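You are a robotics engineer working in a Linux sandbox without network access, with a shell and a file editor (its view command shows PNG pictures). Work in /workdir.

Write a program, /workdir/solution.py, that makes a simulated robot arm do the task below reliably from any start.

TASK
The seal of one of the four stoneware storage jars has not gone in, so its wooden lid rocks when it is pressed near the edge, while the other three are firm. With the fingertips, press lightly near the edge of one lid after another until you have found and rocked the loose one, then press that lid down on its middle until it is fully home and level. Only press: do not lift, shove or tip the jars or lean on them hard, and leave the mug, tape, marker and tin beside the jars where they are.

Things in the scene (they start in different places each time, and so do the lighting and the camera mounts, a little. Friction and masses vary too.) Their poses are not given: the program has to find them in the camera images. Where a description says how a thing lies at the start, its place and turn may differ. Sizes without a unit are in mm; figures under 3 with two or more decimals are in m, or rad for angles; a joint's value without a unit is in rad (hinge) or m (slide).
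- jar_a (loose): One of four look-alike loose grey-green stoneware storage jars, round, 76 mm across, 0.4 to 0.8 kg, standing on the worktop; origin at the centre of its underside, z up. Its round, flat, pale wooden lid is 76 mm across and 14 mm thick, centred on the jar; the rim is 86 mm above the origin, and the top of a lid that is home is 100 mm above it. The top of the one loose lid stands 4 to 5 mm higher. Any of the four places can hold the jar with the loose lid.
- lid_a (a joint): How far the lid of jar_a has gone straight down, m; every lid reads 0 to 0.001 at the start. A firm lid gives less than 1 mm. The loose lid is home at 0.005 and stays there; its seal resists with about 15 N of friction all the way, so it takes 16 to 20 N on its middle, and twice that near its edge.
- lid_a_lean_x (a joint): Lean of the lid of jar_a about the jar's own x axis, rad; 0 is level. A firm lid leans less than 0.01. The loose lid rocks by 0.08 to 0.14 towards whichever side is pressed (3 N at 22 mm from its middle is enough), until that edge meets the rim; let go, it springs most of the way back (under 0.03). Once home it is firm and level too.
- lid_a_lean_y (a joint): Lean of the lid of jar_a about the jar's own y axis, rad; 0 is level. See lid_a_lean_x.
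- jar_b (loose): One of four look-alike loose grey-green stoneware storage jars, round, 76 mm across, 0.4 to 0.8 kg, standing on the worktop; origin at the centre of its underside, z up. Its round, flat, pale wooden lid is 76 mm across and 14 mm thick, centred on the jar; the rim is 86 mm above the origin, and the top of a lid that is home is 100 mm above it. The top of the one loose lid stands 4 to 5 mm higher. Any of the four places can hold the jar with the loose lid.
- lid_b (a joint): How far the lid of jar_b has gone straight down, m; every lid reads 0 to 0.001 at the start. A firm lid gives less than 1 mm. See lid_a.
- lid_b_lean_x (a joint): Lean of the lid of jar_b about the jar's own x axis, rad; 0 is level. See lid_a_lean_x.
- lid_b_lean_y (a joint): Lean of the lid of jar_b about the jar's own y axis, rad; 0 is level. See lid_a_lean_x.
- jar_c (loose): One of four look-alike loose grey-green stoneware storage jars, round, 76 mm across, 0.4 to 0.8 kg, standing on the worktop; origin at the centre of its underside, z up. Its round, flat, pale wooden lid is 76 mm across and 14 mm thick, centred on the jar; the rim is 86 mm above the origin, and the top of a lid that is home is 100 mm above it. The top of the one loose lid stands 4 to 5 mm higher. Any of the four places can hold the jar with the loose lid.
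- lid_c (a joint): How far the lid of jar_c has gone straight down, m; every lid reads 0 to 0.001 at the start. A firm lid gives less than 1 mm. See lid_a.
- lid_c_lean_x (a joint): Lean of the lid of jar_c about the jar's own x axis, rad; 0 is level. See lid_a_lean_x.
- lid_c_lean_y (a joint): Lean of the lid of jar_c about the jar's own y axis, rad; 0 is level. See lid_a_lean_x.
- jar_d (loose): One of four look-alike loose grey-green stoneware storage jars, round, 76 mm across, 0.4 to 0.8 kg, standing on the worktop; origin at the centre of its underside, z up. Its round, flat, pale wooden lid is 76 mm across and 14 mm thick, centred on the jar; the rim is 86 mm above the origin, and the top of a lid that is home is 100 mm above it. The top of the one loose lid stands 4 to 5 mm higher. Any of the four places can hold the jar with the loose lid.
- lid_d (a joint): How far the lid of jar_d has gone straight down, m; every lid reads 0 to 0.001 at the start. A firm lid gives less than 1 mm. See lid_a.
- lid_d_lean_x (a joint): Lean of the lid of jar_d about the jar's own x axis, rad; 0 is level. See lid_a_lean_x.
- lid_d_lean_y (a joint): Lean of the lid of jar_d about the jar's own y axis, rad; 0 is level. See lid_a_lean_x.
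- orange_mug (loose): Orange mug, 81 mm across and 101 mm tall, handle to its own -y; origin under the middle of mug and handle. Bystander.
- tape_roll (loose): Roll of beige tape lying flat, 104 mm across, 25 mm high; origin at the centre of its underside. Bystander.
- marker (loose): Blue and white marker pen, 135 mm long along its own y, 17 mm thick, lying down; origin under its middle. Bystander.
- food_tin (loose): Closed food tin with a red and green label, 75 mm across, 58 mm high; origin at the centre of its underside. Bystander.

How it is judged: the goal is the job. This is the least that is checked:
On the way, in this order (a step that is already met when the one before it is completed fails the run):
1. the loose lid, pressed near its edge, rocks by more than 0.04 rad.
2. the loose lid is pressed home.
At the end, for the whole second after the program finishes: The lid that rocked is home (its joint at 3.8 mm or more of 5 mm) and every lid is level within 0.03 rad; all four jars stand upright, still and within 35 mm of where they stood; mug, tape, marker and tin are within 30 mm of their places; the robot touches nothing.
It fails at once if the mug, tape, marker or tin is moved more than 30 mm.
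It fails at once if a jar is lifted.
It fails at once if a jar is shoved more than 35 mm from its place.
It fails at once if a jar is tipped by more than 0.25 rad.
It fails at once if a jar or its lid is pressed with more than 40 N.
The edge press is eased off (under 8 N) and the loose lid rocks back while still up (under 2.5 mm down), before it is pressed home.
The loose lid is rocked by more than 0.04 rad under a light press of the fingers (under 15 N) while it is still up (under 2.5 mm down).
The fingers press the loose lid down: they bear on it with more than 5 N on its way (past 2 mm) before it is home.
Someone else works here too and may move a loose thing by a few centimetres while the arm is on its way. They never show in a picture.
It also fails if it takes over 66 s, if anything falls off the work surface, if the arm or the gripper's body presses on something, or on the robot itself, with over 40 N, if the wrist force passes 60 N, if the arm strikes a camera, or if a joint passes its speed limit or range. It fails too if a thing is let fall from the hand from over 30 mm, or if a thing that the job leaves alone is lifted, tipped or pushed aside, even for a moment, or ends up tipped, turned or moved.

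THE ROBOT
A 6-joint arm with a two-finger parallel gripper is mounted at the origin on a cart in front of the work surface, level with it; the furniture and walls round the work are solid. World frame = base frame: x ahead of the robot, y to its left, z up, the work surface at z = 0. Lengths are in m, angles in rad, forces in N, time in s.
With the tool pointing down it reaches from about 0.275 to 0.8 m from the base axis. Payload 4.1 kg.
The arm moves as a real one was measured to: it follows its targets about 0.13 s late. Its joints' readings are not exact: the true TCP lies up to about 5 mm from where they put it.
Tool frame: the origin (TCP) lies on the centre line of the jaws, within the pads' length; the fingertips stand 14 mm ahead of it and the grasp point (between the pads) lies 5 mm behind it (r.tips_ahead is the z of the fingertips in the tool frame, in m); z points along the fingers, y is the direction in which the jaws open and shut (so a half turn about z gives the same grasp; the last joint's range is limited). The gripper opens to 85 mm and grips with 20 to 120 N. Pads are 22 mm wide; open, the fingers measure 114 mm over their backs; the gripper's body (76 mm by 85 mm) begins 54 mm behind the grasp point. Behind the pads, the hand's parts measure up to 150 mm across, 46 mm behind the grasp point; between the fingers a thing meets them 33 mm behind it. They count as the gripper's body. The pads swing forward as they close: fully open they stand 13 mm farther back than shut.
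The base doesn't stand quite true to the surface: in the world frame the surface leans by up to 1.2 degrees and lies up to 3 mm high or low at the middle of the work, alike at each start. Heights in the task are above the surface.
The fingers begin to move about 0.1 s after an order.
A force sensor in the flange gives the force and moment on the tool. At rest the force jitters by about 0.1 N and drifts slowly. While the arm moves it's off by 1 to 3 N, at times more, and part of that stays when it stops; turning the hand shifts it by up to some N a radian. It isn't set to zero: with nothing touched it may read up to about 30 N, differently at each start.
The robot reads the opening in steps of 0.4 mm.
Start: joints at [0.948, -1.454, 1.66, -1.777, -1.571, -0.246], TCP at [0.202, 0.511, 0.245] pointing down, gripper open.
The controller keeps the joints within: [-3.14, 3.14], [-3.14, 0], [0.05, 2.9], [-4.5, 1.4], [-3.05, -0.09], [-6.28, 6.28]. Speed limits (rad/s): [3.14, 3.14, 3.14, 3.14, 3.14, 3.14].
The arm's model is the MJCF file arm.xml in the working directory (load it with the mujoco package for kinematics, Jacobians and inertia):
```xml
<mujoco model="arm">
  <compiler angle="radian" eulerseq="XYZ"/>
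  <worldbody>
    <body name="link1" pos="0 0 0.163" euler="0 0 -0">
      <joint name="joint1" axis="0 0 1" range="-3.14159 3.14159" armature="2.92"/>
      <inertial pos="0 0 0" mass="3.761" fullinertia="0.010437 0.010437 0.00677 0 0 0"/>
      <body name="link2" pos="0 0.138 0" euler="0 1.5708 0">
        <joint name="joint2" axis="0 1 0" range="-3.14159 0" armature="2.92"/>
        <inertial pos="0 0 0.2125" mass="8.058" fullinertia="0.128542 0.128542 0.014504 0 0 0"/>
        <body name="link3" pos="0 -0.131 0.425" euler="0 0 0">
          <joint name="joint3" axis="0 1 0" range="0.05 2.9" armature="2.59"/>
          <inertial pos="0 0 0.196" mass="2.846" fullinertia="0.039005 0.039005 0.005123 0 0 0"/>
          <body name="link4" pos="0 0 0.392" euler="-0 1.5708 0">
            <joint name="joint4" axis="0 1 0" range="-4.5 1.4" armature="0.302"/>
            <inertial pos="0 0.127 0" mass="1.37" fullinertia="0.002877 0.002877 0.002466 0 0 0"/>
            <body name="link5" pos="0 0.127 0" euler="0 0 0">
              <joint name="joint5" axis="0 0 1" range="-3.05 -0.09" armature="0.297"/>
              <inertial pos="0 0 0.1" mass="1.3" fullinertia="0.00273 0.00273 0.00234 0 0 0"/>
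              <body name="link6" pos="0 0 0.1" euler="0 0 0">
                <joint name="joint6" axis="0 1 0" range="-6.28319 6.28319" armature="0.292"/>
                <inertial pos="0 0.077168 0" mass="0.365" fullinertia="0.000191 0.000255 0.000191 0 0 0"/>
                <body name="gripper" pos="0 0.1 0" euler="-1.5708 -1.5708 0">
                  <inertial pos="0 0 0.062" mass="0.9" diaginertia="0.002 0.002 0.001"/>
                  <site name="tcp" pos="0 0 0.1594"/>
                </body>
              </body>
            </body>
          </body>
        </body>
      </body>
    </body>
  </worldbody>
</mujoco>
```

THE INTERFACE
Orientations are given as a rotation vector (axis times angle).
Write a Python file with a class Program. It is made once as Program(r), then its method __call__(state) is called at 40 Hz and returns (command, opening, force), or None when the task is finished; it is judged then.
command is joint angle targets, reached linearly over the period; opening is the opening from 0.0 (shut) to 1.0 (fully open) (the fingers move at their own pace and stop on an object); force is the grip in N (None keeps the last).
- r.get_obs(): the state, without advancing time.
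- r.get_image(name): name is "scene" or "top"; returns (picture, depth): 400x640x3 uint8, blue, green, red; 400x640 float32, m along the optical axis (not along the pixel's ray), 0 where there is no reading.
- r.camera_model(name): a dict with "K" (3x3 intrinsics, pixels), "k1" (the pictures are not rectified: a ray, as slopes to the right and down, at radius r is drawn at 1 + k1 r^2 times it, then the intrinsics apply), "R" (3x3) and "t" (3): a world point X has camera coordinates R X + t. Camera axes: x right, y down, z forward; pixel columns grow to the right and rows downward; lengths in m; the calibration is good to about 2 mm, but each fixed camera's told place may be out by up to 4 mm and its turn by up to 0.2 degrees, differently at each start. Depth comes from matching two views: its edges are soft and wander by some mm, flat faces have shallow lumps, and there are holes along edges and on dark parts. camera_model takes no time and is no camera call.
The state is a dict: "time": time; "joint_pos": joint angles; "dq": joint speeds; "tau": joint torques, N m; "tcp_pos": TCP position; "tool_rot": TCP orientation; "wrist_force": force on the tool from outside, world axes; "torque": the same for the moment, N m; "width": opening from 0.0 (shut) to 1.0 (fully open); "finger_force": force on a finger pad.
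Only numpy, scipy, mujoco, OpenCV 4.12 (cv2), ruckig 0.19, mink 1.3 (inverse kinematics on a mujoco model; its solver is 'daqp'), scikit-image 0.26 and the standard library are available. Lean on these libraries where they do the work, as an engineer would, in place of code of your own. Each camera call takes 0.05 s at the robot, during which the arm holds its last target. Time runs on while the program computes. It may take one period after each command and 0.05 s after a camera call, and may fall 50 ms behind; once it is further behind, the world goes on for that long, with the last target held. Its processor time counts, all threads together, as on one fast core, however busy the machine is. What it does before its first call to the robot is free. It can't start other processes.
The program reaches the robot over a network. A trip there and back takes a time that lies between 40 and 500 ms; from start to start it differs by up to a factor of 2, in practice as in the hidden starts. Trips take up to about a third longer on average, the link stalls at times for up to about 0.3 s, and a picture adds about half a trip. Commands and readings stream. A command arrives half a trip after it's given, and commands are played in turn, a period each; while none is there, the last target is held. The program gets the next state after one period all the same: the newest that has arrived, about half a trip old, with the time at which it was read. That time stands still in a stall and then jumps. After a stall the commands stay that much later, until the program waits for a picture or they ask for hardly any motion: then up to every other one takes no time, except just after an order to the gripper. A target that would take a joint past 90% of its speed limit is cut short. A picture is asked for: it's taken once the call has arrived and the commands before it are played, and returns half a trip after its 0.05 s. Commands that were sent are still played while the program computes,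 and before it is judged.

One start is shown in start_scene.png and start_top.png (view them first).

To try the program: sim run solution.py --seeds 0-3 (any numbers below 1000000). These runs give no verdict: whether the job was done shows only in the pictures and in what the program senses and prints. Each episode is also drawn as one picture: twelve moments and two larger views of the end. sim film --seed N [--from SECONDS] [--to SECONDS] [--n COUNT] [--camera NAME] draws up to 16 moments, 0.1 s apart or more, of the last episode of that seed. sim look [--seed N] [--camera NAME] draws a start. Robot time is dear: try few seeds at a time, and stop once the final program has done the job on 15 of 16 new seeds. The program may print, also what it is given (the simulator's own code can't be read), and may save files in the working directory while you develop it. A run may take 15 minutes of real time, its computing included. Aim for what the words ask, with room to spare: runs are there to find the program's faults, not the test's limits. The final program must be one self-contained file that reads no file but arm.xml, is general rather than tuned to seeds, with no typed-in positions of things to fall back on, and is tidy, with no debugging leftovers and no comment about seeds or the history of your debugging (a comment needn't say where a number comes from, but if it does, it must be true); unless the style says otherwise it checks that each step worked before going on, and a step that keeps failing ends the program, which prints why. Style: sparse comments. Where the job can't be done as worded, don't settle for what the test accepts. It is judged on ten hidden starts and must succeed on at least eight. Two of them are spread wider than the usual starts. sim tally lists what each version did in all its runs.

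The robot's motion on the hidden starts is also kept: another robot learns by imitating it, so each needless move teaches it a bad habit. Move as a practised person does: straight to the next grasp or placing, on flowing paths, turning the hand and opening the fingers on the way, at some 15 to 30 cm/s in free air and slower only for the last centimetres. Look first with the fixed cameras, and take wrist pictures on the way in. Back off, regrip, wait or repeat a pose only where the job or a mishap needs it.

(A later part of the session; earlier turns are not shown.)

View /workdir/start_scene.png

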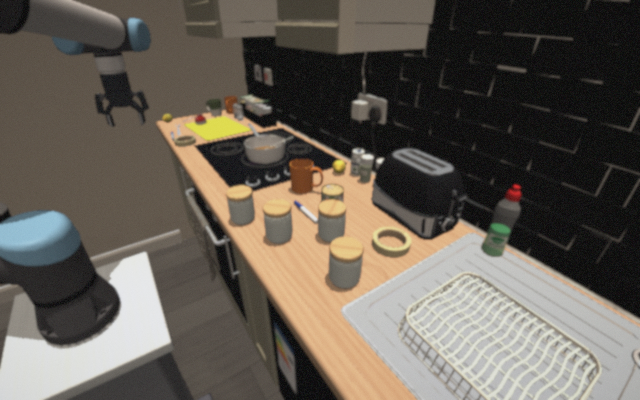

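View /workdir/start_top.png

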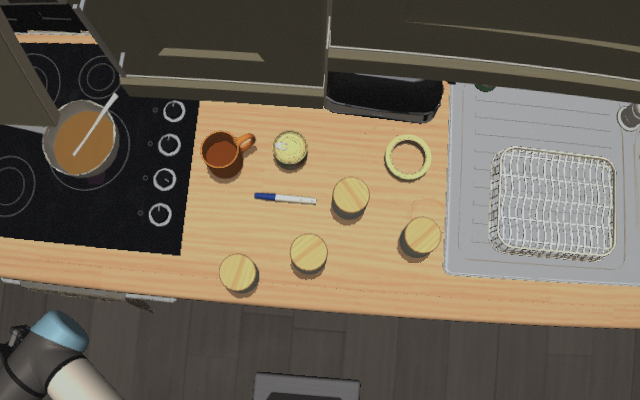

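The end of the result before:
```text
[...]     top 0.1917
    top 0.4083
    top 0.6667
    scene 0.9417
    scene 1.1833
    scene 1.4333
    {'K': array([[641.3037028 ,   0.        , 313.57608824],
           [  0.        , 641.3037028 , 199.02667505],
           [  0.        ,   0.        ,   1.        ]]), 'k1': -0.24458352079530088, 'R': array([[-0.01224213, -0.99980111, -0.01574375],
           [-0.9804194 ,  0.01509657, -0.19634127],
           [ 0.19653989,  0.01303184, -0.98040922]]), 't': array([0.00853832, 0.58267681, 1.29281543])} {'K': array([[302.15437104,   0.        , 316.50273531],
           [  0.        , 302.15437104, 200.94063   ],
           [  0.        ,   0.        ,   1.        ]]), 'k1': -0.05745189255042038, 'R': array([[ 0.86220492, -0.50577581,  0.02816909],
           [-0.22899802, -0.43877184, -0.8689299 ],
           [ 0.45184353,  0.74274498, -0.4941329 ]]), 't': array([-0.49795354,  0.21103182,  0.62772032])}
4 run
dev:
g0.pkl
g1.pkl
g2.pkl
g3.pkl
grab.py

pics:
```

```bash
cd /workdir; cat > dev/v.py <<'E'
import numpy as np, pickle, cv2
def cloud(cam,depth):
    K=cam['K'];v,u=np.indices(depth.shape)
    xd=(u-K[0,2])/K[0,0];yd=(v-K[1,2])/K[1,1];x,y=xd.copy(),yd.copy()
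    for _ in range(15):
        f=1+cam['k1']*(x*x+y*y);x,y=xd/f,yd/f
    P=np.stack([x*depth,y*depth,depth],-1)
    return (P-cam['t'])@cam['R']
if __name__=='__main__':
  rows=[]
  for k in range(4):
    d=pickle.load(open(f'dev/g{k}.pkl','rb'))
    im,dep=d['top'][0];P=cloud(d['top_cam'],dep)
    print(-d['top_cam']['R'].T@d['top_cam']['t'],-d['scene_cam']['R'].T@d['scene_cam']['t'])
    z=cv2.applyColorMap(np.clip((P[...,2]+.01)/.13*255,0,255).astype(np.uint8),cv2.COLORMAP_TURBO);z[dep==0]=0
    rows.append(cv2.resize(np.hstack([im[80:330,130:520],z[80:330,130:520]]),None,fx=2,fy=2,interpolation=cv2.INTER_NEAREST))
  cv2.imwrite('dev/a.png',np.vstack(rows))
E
python3 dev/v.py
```

View /workdir/dev/a.png

```text
[ 0.31728237 -0.01710756  1.38202609] [ 0.1940325  -0.62549415  0.50757602]
[ 0.31753646 -0.00978371  1.36012178] [ 0.2045769  -0.61691295  0.4976683 ]
[ 0.30174603 -0.01659968  1.38651141] [ 0.18517952 -0.63667911  0.50324855]
[0.31525245 0.0016344  1.363098  ] [ 0.18932648 -0.63466912  0.49273941]
```

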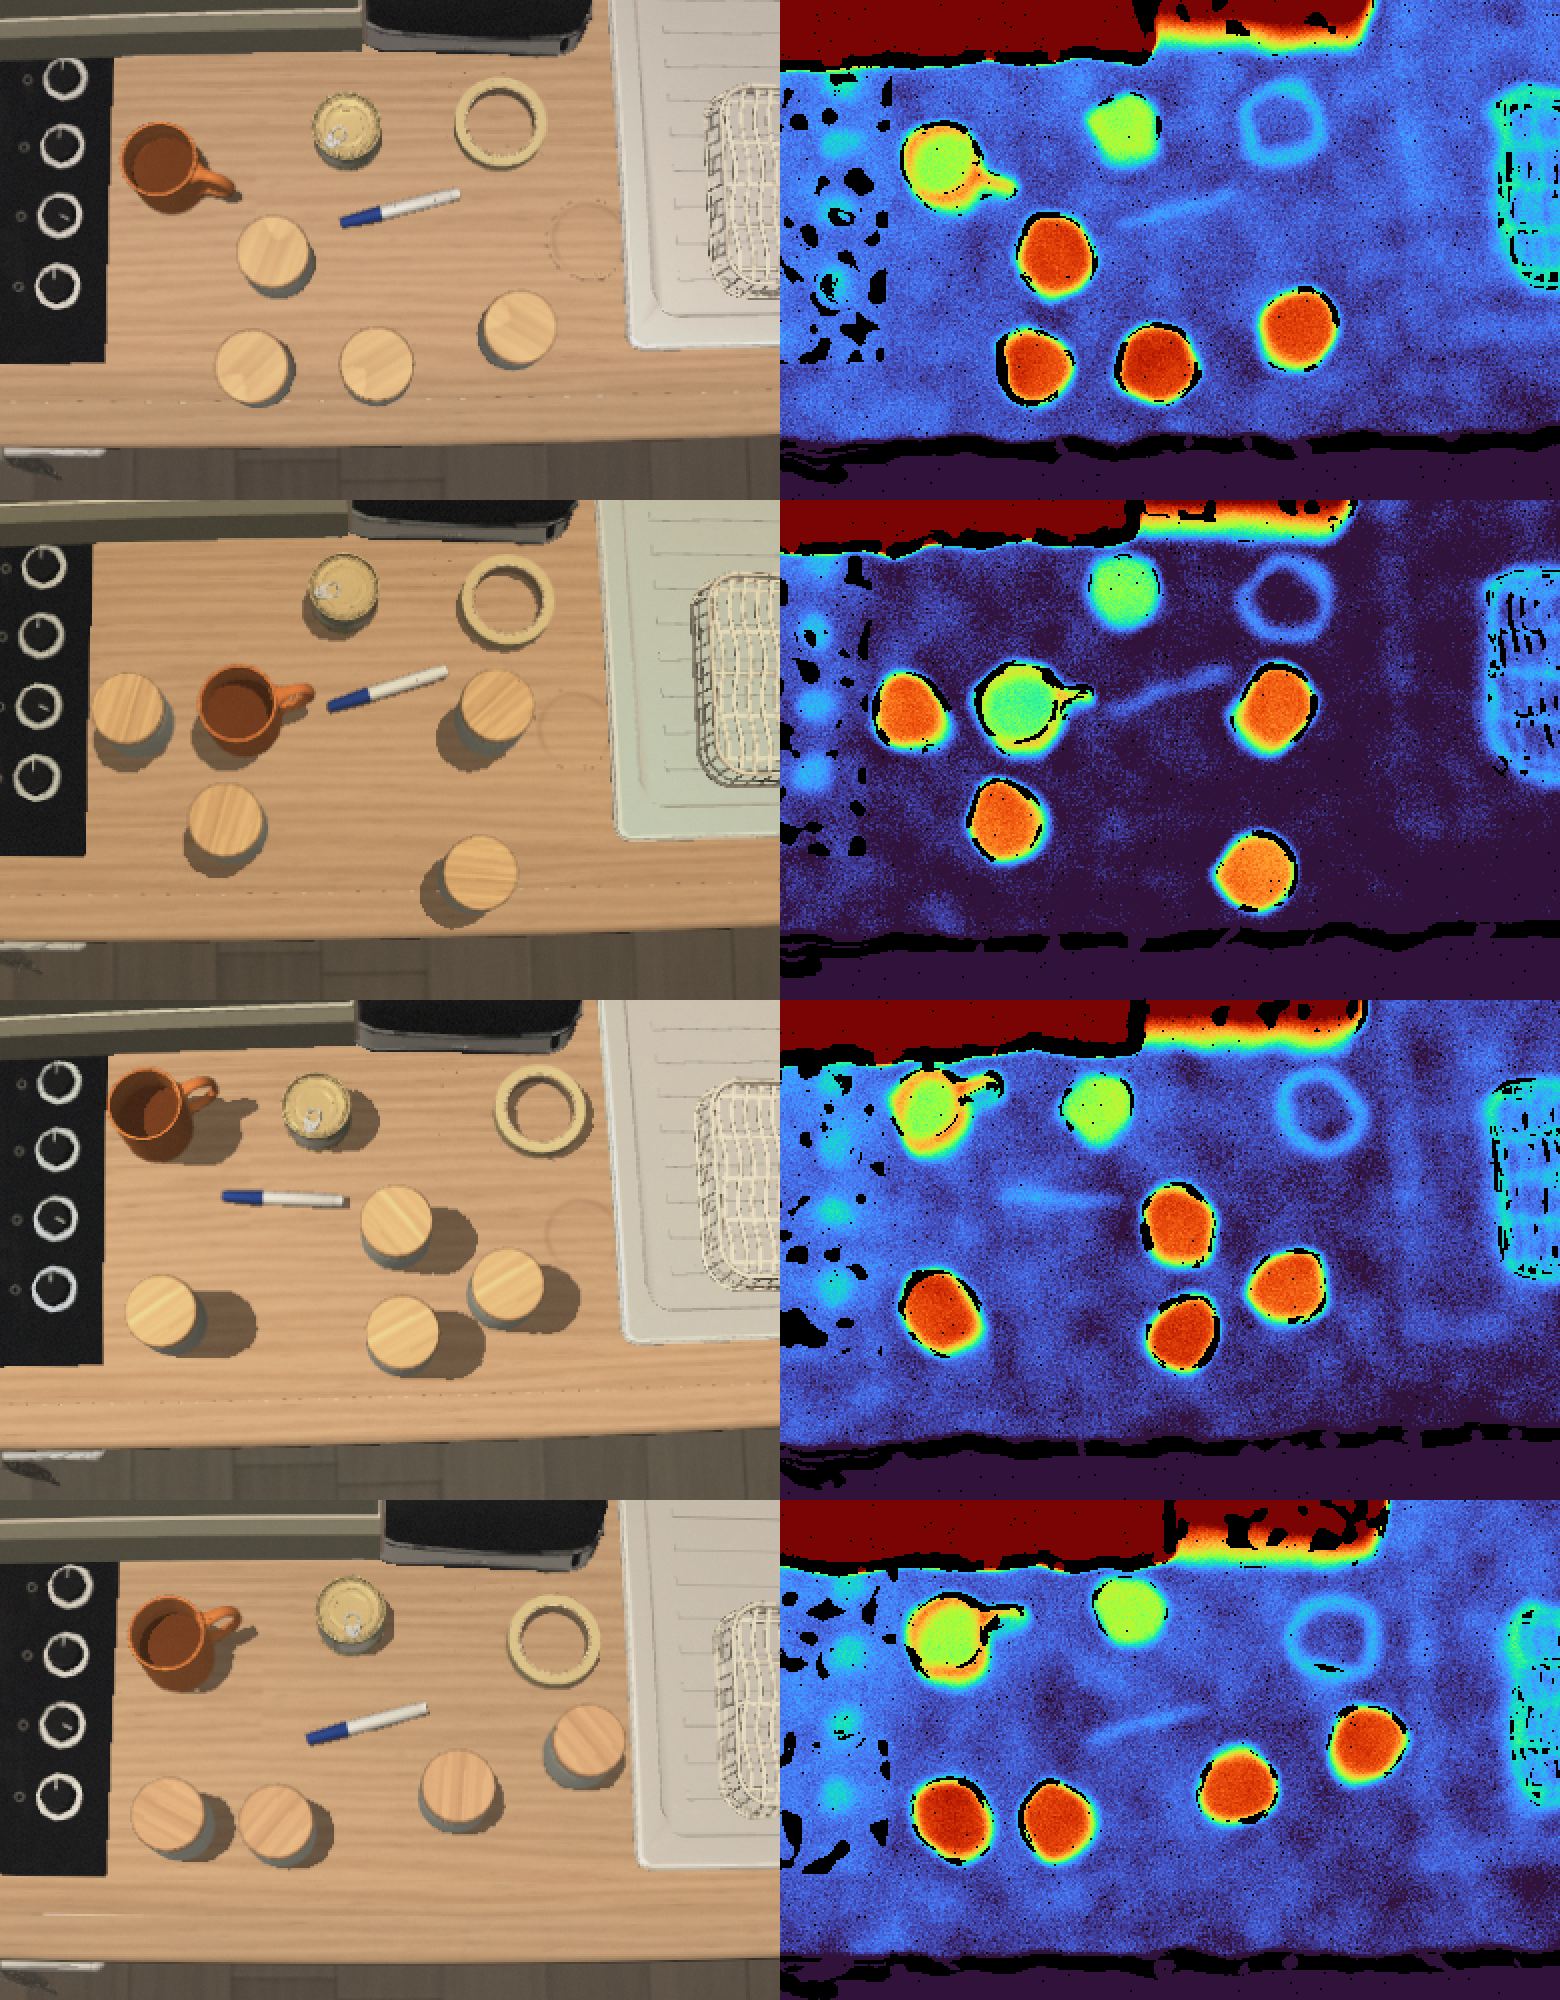

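```bash
cd /workdir; cat > dev/v2.py <<'E'
import numpy as np, pickle, cv2
from v import cloud
rows=[]
for k in range(4):
    d=pickle.load(open(f'dev/g{k}.pkl','rb'))
    im,dep=d['scene'][0];P=cloud(d['scene_cam'],dep)
    z=cv2.applyColorMap(np.clip((P[...,2]+.01)/.13*255,0,255).astype(np.uint8),cv2.COLORMAP_TURBO);z[dep==0]=0
    rows.append(cv2.resize(np.hstack([im[160:290,200:420],z[160:290,200:420]]),None,fx=4,fy=4,interpolation=cv2.INTER_CUBIC))
cv2.imwrite('dev/a.png',np.vstack(rows))
rows=[]
for k in range(4):
    d=pickle.load(open(f'dev/g{k}.pkl','rb'))
    rows.append(cv2.resize(d['top'][0][0][160:295,170:450],None,fx=4,fy=4,interpolation=cv2.INTER_CUBIC))
    a,b=d['top'][0][1],d['top'][1][1];m=(a>0)&(b>0);print(np.median(abs(a-b)[m]), np.median(abs(cv2.blur(a-b,(15,15)))[m]))
cv2.imwrite('dev/b.png',np.vstack(rows))
E
python3 dev/v2.py
```

View /workdir/dev/a.png

View /workdir/dev/b.png

```text
0.0035756826 0.009583671
0.0035543442 0.009958978
0.003650993 0.009354657
0.0034304261 0.009151375
```

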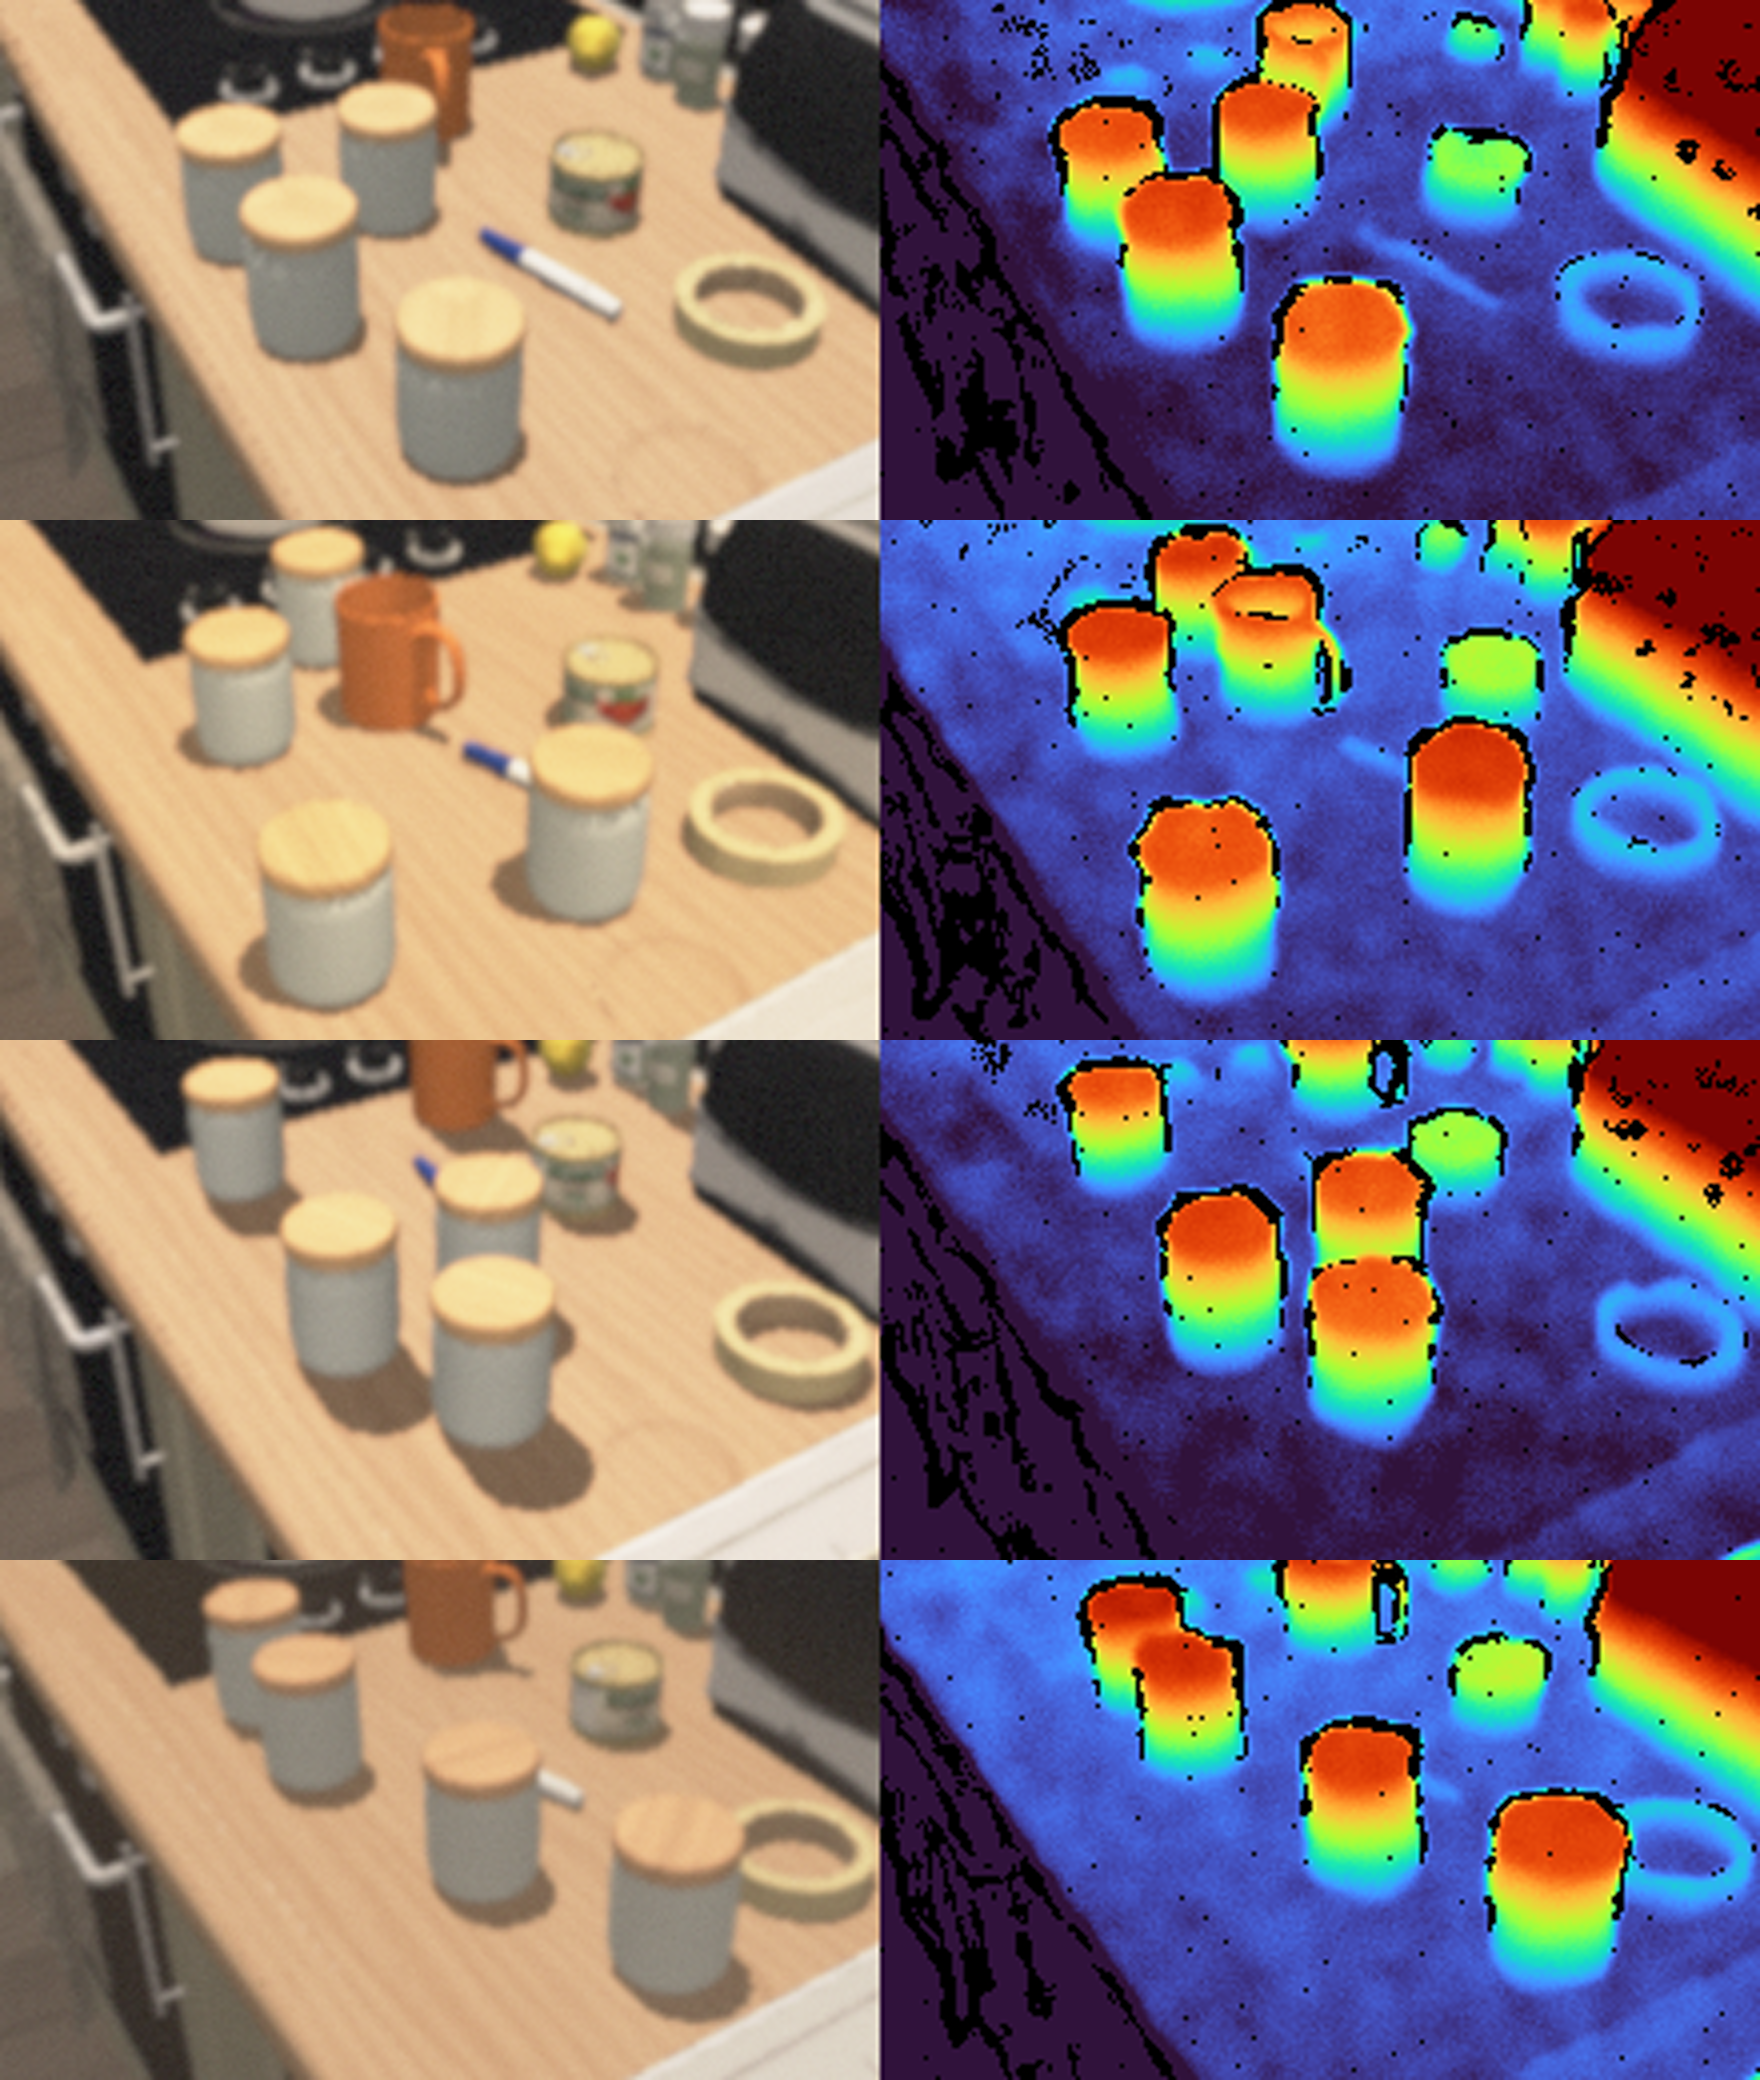

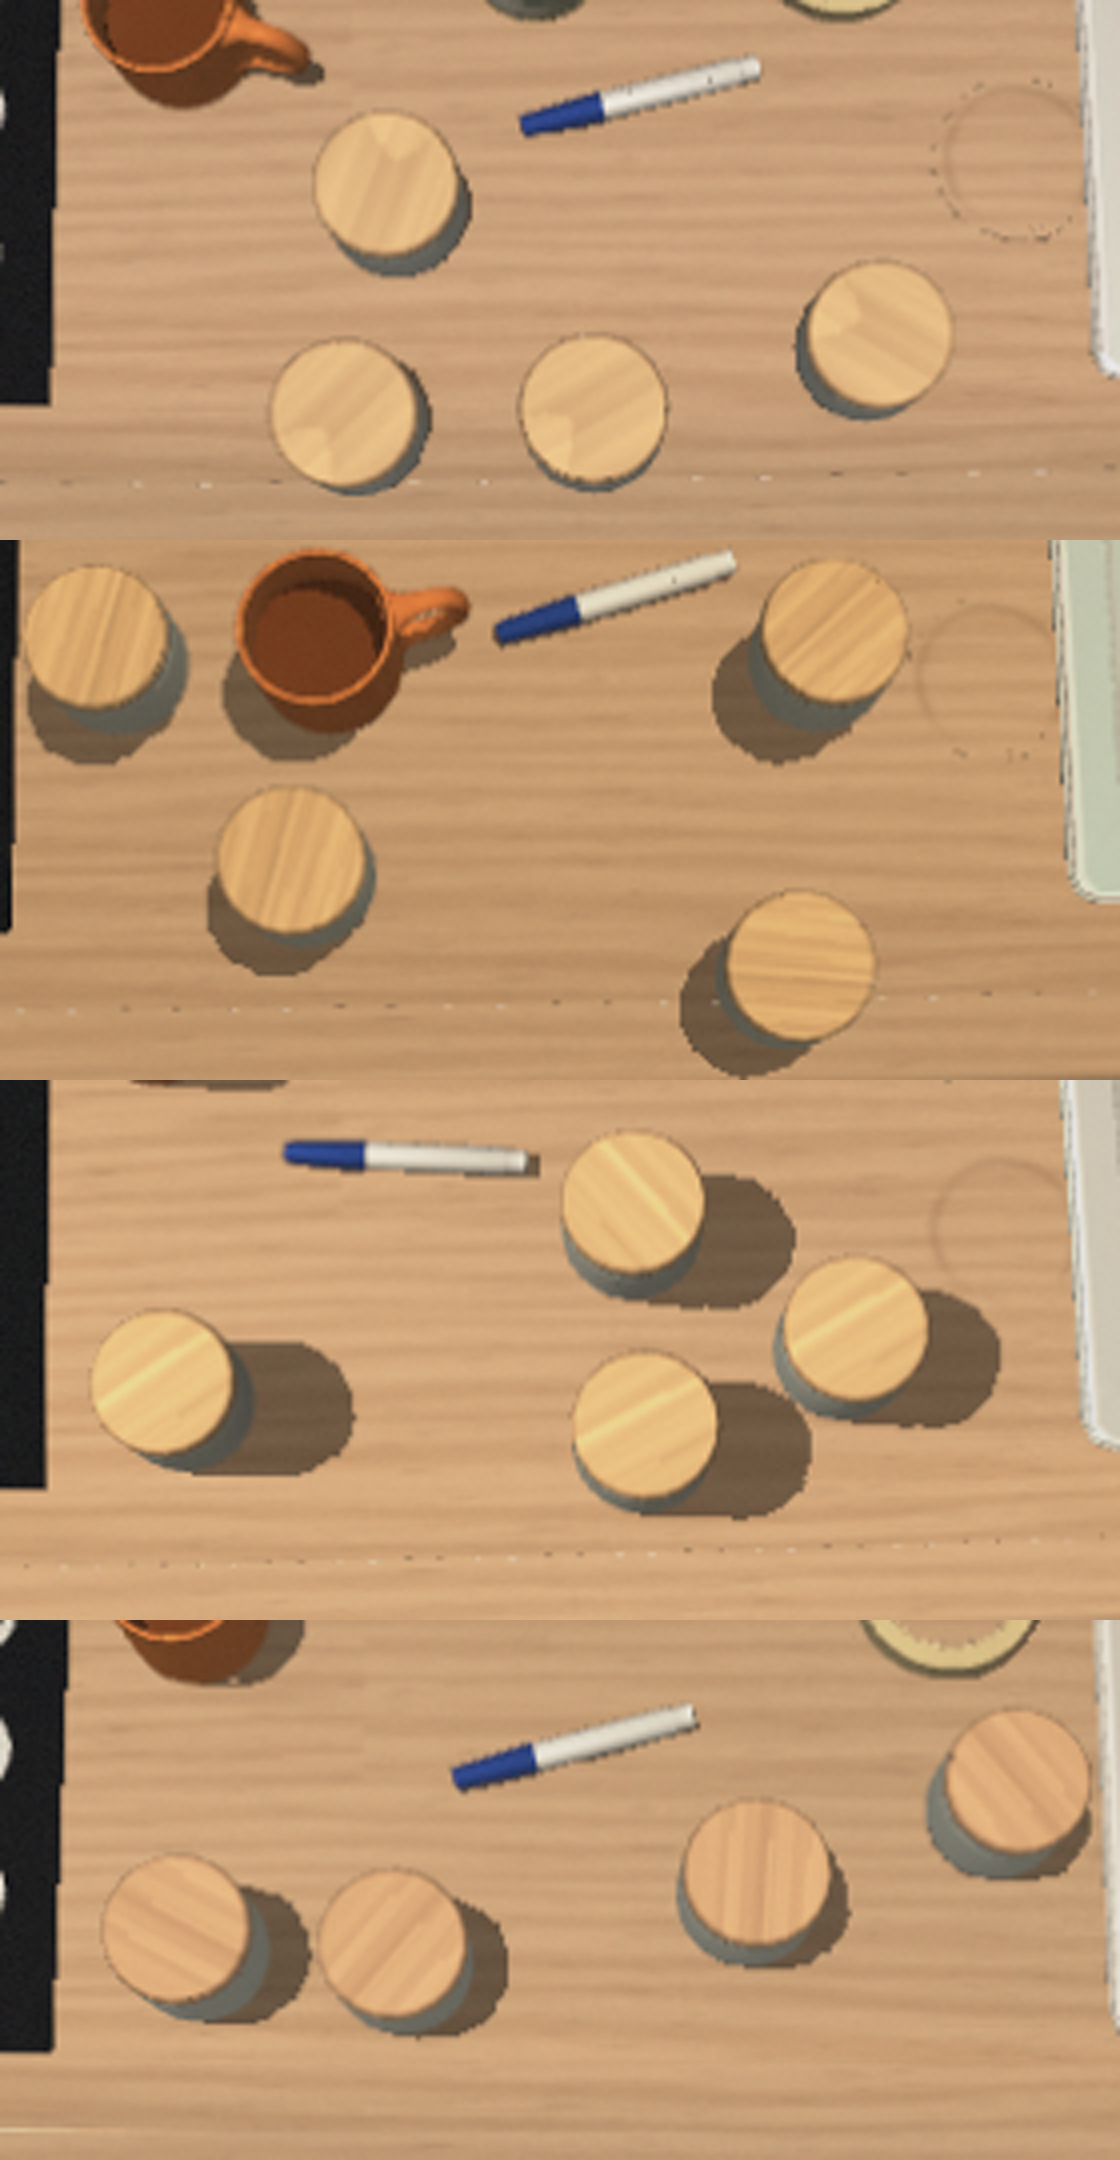

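```bash
cd /workdir; cat > dev/per.py <<'E'
import numpy as np, cv2
from scipy.ndimage import map_coordinates
LID_R=0.038; LID_Z=0.100
CELL=0.002
XS=np.arange(0.25,0.85,CELL); YS=np.arange(-0.45,0.45,CELL)
class Camera:
    def __init__(s,m):
        s.K,s.k1,s.R,s.t=(np.asarray(m[k]) for k in ('K','k1','R','t'))
        s.pos=-s.R.T@s.t
    def project(s,X):
        P=X@s.R.T+s.t
        xy=P[...,:2]/P[...,2:]
        xy=xy*(1+s.k1*(xy**2).sum(-1,keepdims=True))
        return xy*s.K[[0,1],[0,1]]+s.K[:2,2],P[...,2]
    def rectify(s,im,dep,z):
        X=np.stack(np.broadcast_arrays(XS[:,None],YS[None],z),-1)
        uv,d=s.project(X);uv=uv.astype(np.float32)
        c=cv2.remap(im,uv,None,cv2.INTER_LINEAR)
        dd=cv2.remap(dep,uv,None,cv2.INTER_NEAREST)
        h=np.where(dd>0,s.pos[2]+(z-s.pos[2])*dd/d,np.nan)
        return c,h
def disc(r):
    n=int(r/CELL);a=np.arange(-n,n+1)*CELL
    k=(np.hypot(a[:,None],a)<=r).astype(np.float32);return k/k.sum()
def find(cam,im,dep,n=6):
    c,h=cam.rectify(im,dep,LID_Z)
    hsv=cv2.cvtColor(c,cv2.COLOR_BGR2HSV)
    flat=(abs(h-LID_Z)<0.014)&(hsv[...,1]<165)&(hsv[...,1]>40)&(hsv[...,0]<35)
    sc=cv2.filter2D(flat.astype(np.float32),-1,disc(0.036))
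    out=[]
    for _ in range(n):
        i,j=np.unravel_index(sc.argmax(),sc.shape)
        p=np.array([XS[i],YS[j]]);out.append((p,sc[i,j],np.nanmedian(h[i-8:i+9,j-8:j+9]),hsv[i-8:i+9,j-8:j+9].mean((0,1))))
        sc[np.hypot(XS[:,None]-p[0],YS-p[1])<0.065]=0
    return out,c,flat
A=np.linspace(0,2*np.pi,48,endpoint=False);RING=np.stack([np.cos(A),np.sin(A)],-1)
def rim(cam,im,p,z,span=0.010,rad=LID_R-0.001):
    g=im[...,1:].astype(np.float32).mean(-1)
    def pr(xy): return cam.project(np.concatenate([xy,np.full(xy.shape[:-1]+(1,),z)],-1))[0]
    for step,half in ((0.002,span),(0.0004,0.002)):
        a=np.arange(-half,half+1e-9,step)
        C=p+np.stack(np.meshgrid(a,a,indexing='ij'),-1).reshape(-1,2)
        e=pr(p+rad*RING);t=np.roll(e,1,0)-np.roll(e,-1,0);n=np.stack([t[:,1],-t[:,0]],-1);n/=np.linalg.norm(n,axis=1,keepdims=True)
        n*=np.sign(((e-e.mean(0))*n).sum(1,keepdims=True))
        uv=pr(C[:,None]+rad*RING)
        f=lambda u:cv2.remap(g,u.astype(np.float32),None,cv2.INTER_LINEAR)
        a_,b_=f(uv-0.9*n),f(uv+0.9*n)
        d=np.log((a_+5)/(b_+5))
        sc=(np.sign(d)*np.sqrt(abs(d)+.01)-0.1*np.sign(d)).mean(1)
        p=C[sc.argmax()]
    return p,sc.max()
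if __name__=='__main__':
  import pickle,time,sys
  np.set_printoptions(precision=1,suppress=True)
  rows=[]
  for k in range(4):
    d=pickle.load(open(f'dev/g{k}.pkl','rb'));res={};row=[]
    for n in ('top','scene'):
        cam=Camera(d[n+'_cam']);res[n]=[]
        for f in range(3):
            im,dep=d[n][f];t=time.time()
            o,c,flat=find(cam,im,dep)
            r=[rim(cam,im,x[0],LID_Z) for x in o[:4]]
            if f==0:
                print(k,n,[round(float(x[1]),2) for x in o],o[0][3],time.time()-t)
                c=cv2.resize(c,None,fx=3,fy=3,interpolation=cv2.INTER_CUBIC)
                for p,_ in r: cv2.circle(c,(int(((p[1]-YS[0])/CELL*3+1)*16),int(((p[0]-XS[0])/CELL*3+1)*16)),57*16,(255,0,0),1,cv2.LINE_AA,4)
                row.append(c[180:650,250:1100])
            res[n].append(sorted([np.r_[p*1e3,x[2]*1e3,(p-x[0])*1e3,s*100] for (p,s),x in zip(r,o)],key=lambda v:v[1]+v[0]*.3))
    rows.append(np.hstack(row))
    T,S=np.array(res['top']),np.array(res['scene'])
    ct,cs=Camera(d['top_cam']).pos,Camera(d['scene_cam']).pos
    for j in range(4):
        t,s=T[:,j].mean(0),S[:,j].mean(0)
        a=(ct[:2]-t[:2]/1e3)/(ct[2]-.1);b=(cs[:2]-s[:2]/1e3)/(cs[2]-.1)
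        dz=(s[:2]-t[:2])@(a-b)/((a-b)@(a-b))
        print('  ',t,T[:,j,:2].std(0),'|',s,S[:,j,:2].std(0),'| tri dz %.1f'%dz,(s[:2]+b*dz)-(t[:2]+a*dz))
  cv2.imwrite('dev/a.png',np.vstack(rows))
E
python3 dev/per.py
```

View /workdir/dev/a.png

```text
0 top [0.92, 0.92, 0.84, 0.71, 0.04, 0.03] [ 16.5 108.7 223.4] 0.13788056373596191
0 scene [0.98, 0.97, 0.95, 0.93, 0.16, 0.15] [ 21.3  87.7 243.7] 0.12726116180419922
   [ 480.8 -152.    98.7    0.1    0.7   38.3] [0. 0.] | [ 475.5 -159.5   92.8    1.5    4.5   25.5] [0.2 0.2] | tri dz -6.6 [-1.6  0.7]
   [445.6  -7.2 104.1  -1.1   0.1  36.9] [0. 0.] | [443.7  -8.5  98.7   3.7   6.1  40.9] [0.2 0.2] | tri dz -1.2 [-1.3  0.4]
   [445.2 118.4 102.1   1.2  -0.9  42.8] [0. 0.] | [443.2 115.6  95.7   4.5  10.3  48.2] [0. 0.] | tri dz -1.8 [-1.1  0.3]
   [562.   97.2 101.4   2.    2.5  40.3] [0. 0.] | [560.   94.8  97.    5.3   8.1  50.5] [0. 0.] | tri dz -1.6 [-0.8  0.4]
1 top [0.8, 0.69, 0.68, 0.43, 0.03, 0.03] [ 16.4 126.6 216.9] 0.12509989738464355
1 scene [1.0, 0.97, 0.95, 0.95, 0.28, 0.22] [ 21.5 104.5 244.5] 0.12604427337646484
   [ 424.4 -116.    87.7    4.4   -2.    34.3] [0. 0.] | [ 424.4 -134.    95.3    2.4    5.3   20. ] [0. 0.] | tri dz -12.3 [ 5.7 -2.1]
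   [ 592.8 -139.2   93.9    1.5   -0.5   37.2] [0. 0.] | [ 598.  -146.   101.6    8.     7.3   25.2] [0. 0.] | tri dz -2.1 [ 6.8 -4.1]
   [481.2 135.2  93.8  -2.8  -0.8  40.9] [0. 0.] | [483.6 127.6 102.    0.9  10.3  46.8] [0. 0.] | tri dz -3.5 [ 4.4 -1.4]
   [597.2 236.   94.7   3.2   2.7  41.8] [0. 0.] | [600.1 221.3 101.8   6.8  12.   46. ] [0.4 2.5] | tri dz -6.1 [ 7.6 -3.1]
2 top [0.88, 0.8, 0.76, 0.75, 0.05, 0.05] [ 19.2 110.4 234.5] 0.12233543395996094
2 scene [0.97, 0.97, 0.96, 0.95, 0.15, 0.14] [ 21.3  93.4 244. ] 0.12171077728271484
   [ 523.2 -142.8   96.2    1.2    0.5   48.2] [0. 0.] | [ 514.  -149.7   93.7    4.     3.6   33. ] [0.  0.2] | tri dz -7.1 [-4.7  2.3]
   [477.2 -33.6 102.8   1.9   1.1  49.6] [0. 0.] | [470.4 -34.4  98.7   3.7  10.9  33.3] [0. 0.] | tri dz -2.0 [-5.7  2.2]
   [592.8 -31.6  98.5   2.1   2.4  45.5] [0. 0.] | [585.1 -35.5  94.7   4.4   7.2  41.9] [0.2 0.4] | tri dz -4.1 [-4.6  2.3]
   [506.4 212.8 100.5  -1.6   0.8  42.4] [0. 0.] | [495.3 205.3  94.9   2.   12.   53.5] [1.2 2.5] | tri dz -5.2 [-7.9  2.5]
3 top [0.89, 0.79, 0.79, 0.78, 0.04, 0.04] [ 15.  113.3 222.2] 0.12245798110961914
3 scene [1.0, 0.99, 0.96, 0.93, 0.86, 0.7] [ 15.4 104.9 230.3] 0.08808755874633789
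   [ 588.8 -212.8   99.6    4.1   -0.8   37.7] [0. 0.] | [ 584.  -220.    99.6    4.7    7.3   26.7] [0. 0.] | tri dz -5.9 [-0.1  0.1]
   [542.4 -79.6  99.9   4.4   1.1  40.5] [0. 0.] | [526.5 -22.7 101.2   3.2   6.   28.1] [15.7 88.4] | tri dz 26.4 [-33.8  14.1]
   [507.2 102.8 100.8   0.5   2.1  35.5] [0. 0.] | [508.9 143.1 105.4   4.3  10.4  44.4] [ 6.4 57.8] | tri dz 19.2 [-11.    3.8]
   [515.2 212.  106.7   2.5   2.   34.6] [0. 0.] | [576.7 224.  102.5   4.   12.   42.9] [84.4  1.6] | tri dz 15.8 [ 48.4 -19.8]
```

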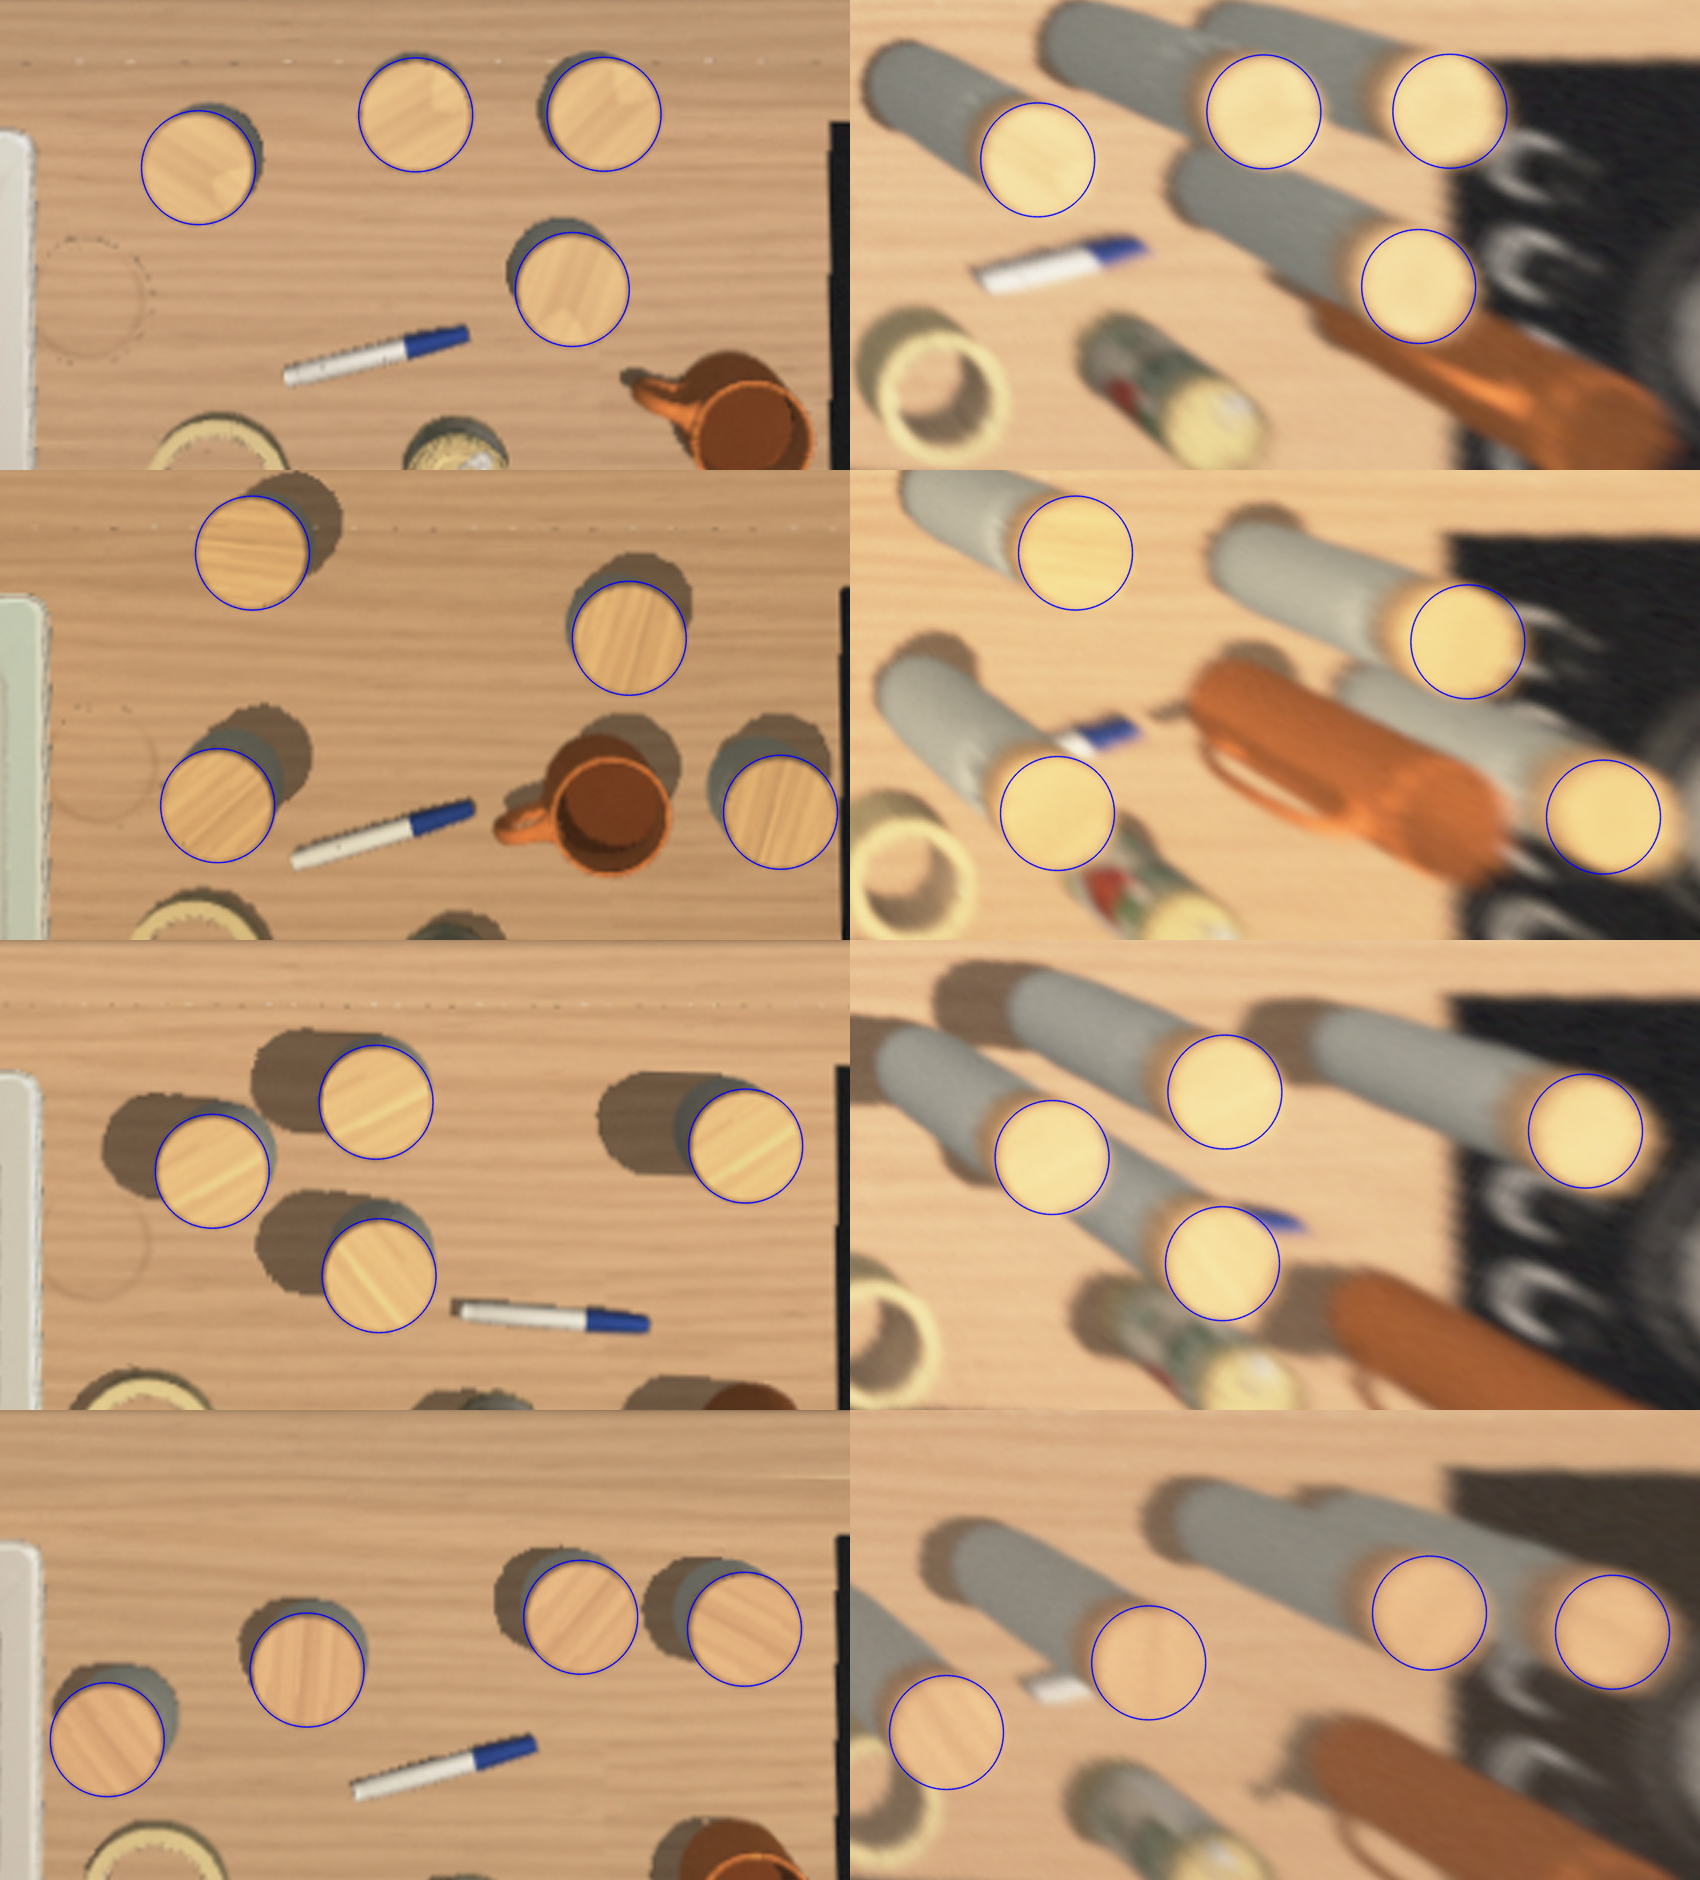

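```bash
cd /workdir; sed '/^if __name__/,$d' dev/per.py > dev/exp.py; cat >> dev/exp.py <<'E'
import mujoco, mink, pickle, os
from ruckig import Ruckig, InputParameter, Trajectory
DT=0.025
class Program:
    def __init__(s,r):
        s.m=mujoco.MjModel.from_xml_path('arm.xml'); s.cfg=mink.Configuration(s.m)
        s.task=mink.FrameTask('tcp','site',1.0,1.0)
        s.r=r; s.st=r.get_obs(); s.cfg.update(s.st['joint_pos'])
        T=s.cfg.get_transform_frame_to_world('tcp','site'); s.rot=T.rotation(); s.p=T.translation().copy()
        s.log=[];s.tag='';s.pics=[]; s.g=s.run()
    def __call__(s,st):
        s.st=st
        try: next(s.g)
        except StopIteration:
            k=0
            while os.path.exists(f'/workdir/dev/e{k}.pkl'): k+=1
            pickle.dump((s.log,s.pics),open(f'/workdir/dev/e{k}.pkl','wb')); return None
        s.task.set_target(mink.SE3.from_rotation_and_translation(s.rot,s.p))
        for _ in range(2): s.cfg.integrate_inplace(mink.solve_ik(s.cfg,[s.task],DT,'daqp',1e-9,limits=[]),DT)
        s.log.append((s.tag,s.p.copy(),st))
        return s.cfg.q.copy(),0.0,40
    def move(s,p,v=.25,a=.6):
        d=p-s.p;L=np.linalg.norm(d);p0=s.p.copy()
        i=InputParameter(1);i.target_position=[L];i.max_velocity=[v];i.max_acceleration=[a];i.max_jerk=[4]
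        t=Trajectory(1);Ruckig(1).calculate(i,t)
        for k in np.arange(DT,t.duration+DT,DT):
            s.p=p0+d/L*t.at_time(min(k,t.duration))[0][0];yield
    def wait(s,t):
        for _ in range(int(t/DT)):yield
    def run(s):
        cam=Camera(s.r.camera_model('top'));im,dep=s.r.get_image('top')
        s.pics.append(('top',s.r.camera_model('top'),im,dep,s.p.copy()))
        s.pics.append(('scene',s.r.camera_model('scene'),*s.r.get_image('scene'),s.p.copy()))
        L=sorted([rim(cam,im,x[0],LID_Z)[0] for x in find(cam,im,dep,4)[0]],key=lambda p:-p[1])
        u=s.rot.as_matrix()[:2,1]*-1
        print(L,u)
        for j,c in enumerate(L):
            s.tag='move'
            e=c+0.030*u
            yield from s.move(np.r_[e,.114+.03])
            for n in('scene','top'): s.pics.append((n,s.r.camera_model(n),*s.r.get_image(n),s.p.copy()))
            s.tag=f'p{j}'
            yield from s.move(np.r_[e,.114+.013],.06)
            yield from s.wait(.4)
            f0=s.st['wrist_force'][2]
            while s.st['wrist_force'][2]-f0<6 and s.p[2]>.1:
                s.p=s.p-[0,0,.002*DT];yield
            yield from s.wait(.8)
            for _ in range(50):
                s.p=s.p+[0,0,.004*DT];yield
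            s.tag='move'
            yield from s.move(np.r_[e,.114+.03])
E
cat > dev/pl.py <<'E'
import pickle,sys,numpy as np
import matplotlib; matplotlib.use('Agg'); import matplotlib.pyplot as plt
ks=sys.argv[1:]
fig,ax=plt.subplots(2*len(ks),4,figsize=(20,7*len(ks)))
for r,k in enumerate(ks):
  log,_=pickle.load(open(f'dev/e{k}.pkl','rb'))
  for j in range(4):
    l=[x for x in log if x[0]==f'p{j}']
    if not l: continue
    t=np.array([x[2]['time'] for x in l]);zc=np.array([x[1][2] for x in l])*1e3-114;z=np.array([x[2]['tcp_pos'][2] for x in l])*1e3-114
    F=np.array([x[2]['wrist_force'] for x in l]);F-=F[30]
    a=ax[2*r,j];a.plot(t,F);a.plot(t,zc,'k');a.plot(t,z,'m');a.set_ylim(-8,20);a.grid()
    a=ax[2*r+1,j];a.plot(z,F[:,2],'.-');a.plot(zc,F[:,2],'c');a.set_xlim(-8,14);a.grid()
plt.tight_layout();plt.savefig('dev/a.png',dpi=90)
E
python3 -c "import matplotlib"; sim run dev/exp.py --seeds 0-1; python3 dev/pl.py 0 1; ls pics
```

```text
seed 0: ran (55.1 s)
  peaks (forces smoothed over 0.04 s; joint_speed as a share of its limit): {'wrist_N': 11.2, 'joint_speed': 0.16}
  printed:
    [array([0.5152, 0.212 ]), array([0.5072, 0.1028]), array([ 0.5424, -0.0796]), array([ 0.5888, -0.2128])] [-0.92984953  0.36794002]
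seed 1: ran (56.7 s)
  peaks (forces smoothed over 0.04 s; joint_speed as a share of its limit): {'wrist_N': 11.64, 'joint_speed': 0.2}
  printed:
    [array([0.5972, 0.236 ]), array([0.4812, 0.1352]), array([ 0.4244, -0.116 ]), array([ 0.5928, -0.1392])] [-0.92984953  0.36794002]
seed 0 drawn, picture: /workdir/pics/film_6_0.png
seed 1 drawn, picture: /workdir/pics/film_6_1.png
2 run
film_6_0.png
film_6_1.png
Traceback (most recent call last):
  File "<string>", line 1, in <module>
    import matplotlib
ModuleNotFoundError: No module named 'matplotlib'
Traceback (most recent call last):
  File "/workdir/dev/pl.py", line 2, in <module>
    import matplotlib; matplotlib.use('Agg'); import matplotlib.pyplot as plt
    ^^^^^^^^^^^^^^^^^
ModuleNotFoundError: No module named 'matplotlib'
```

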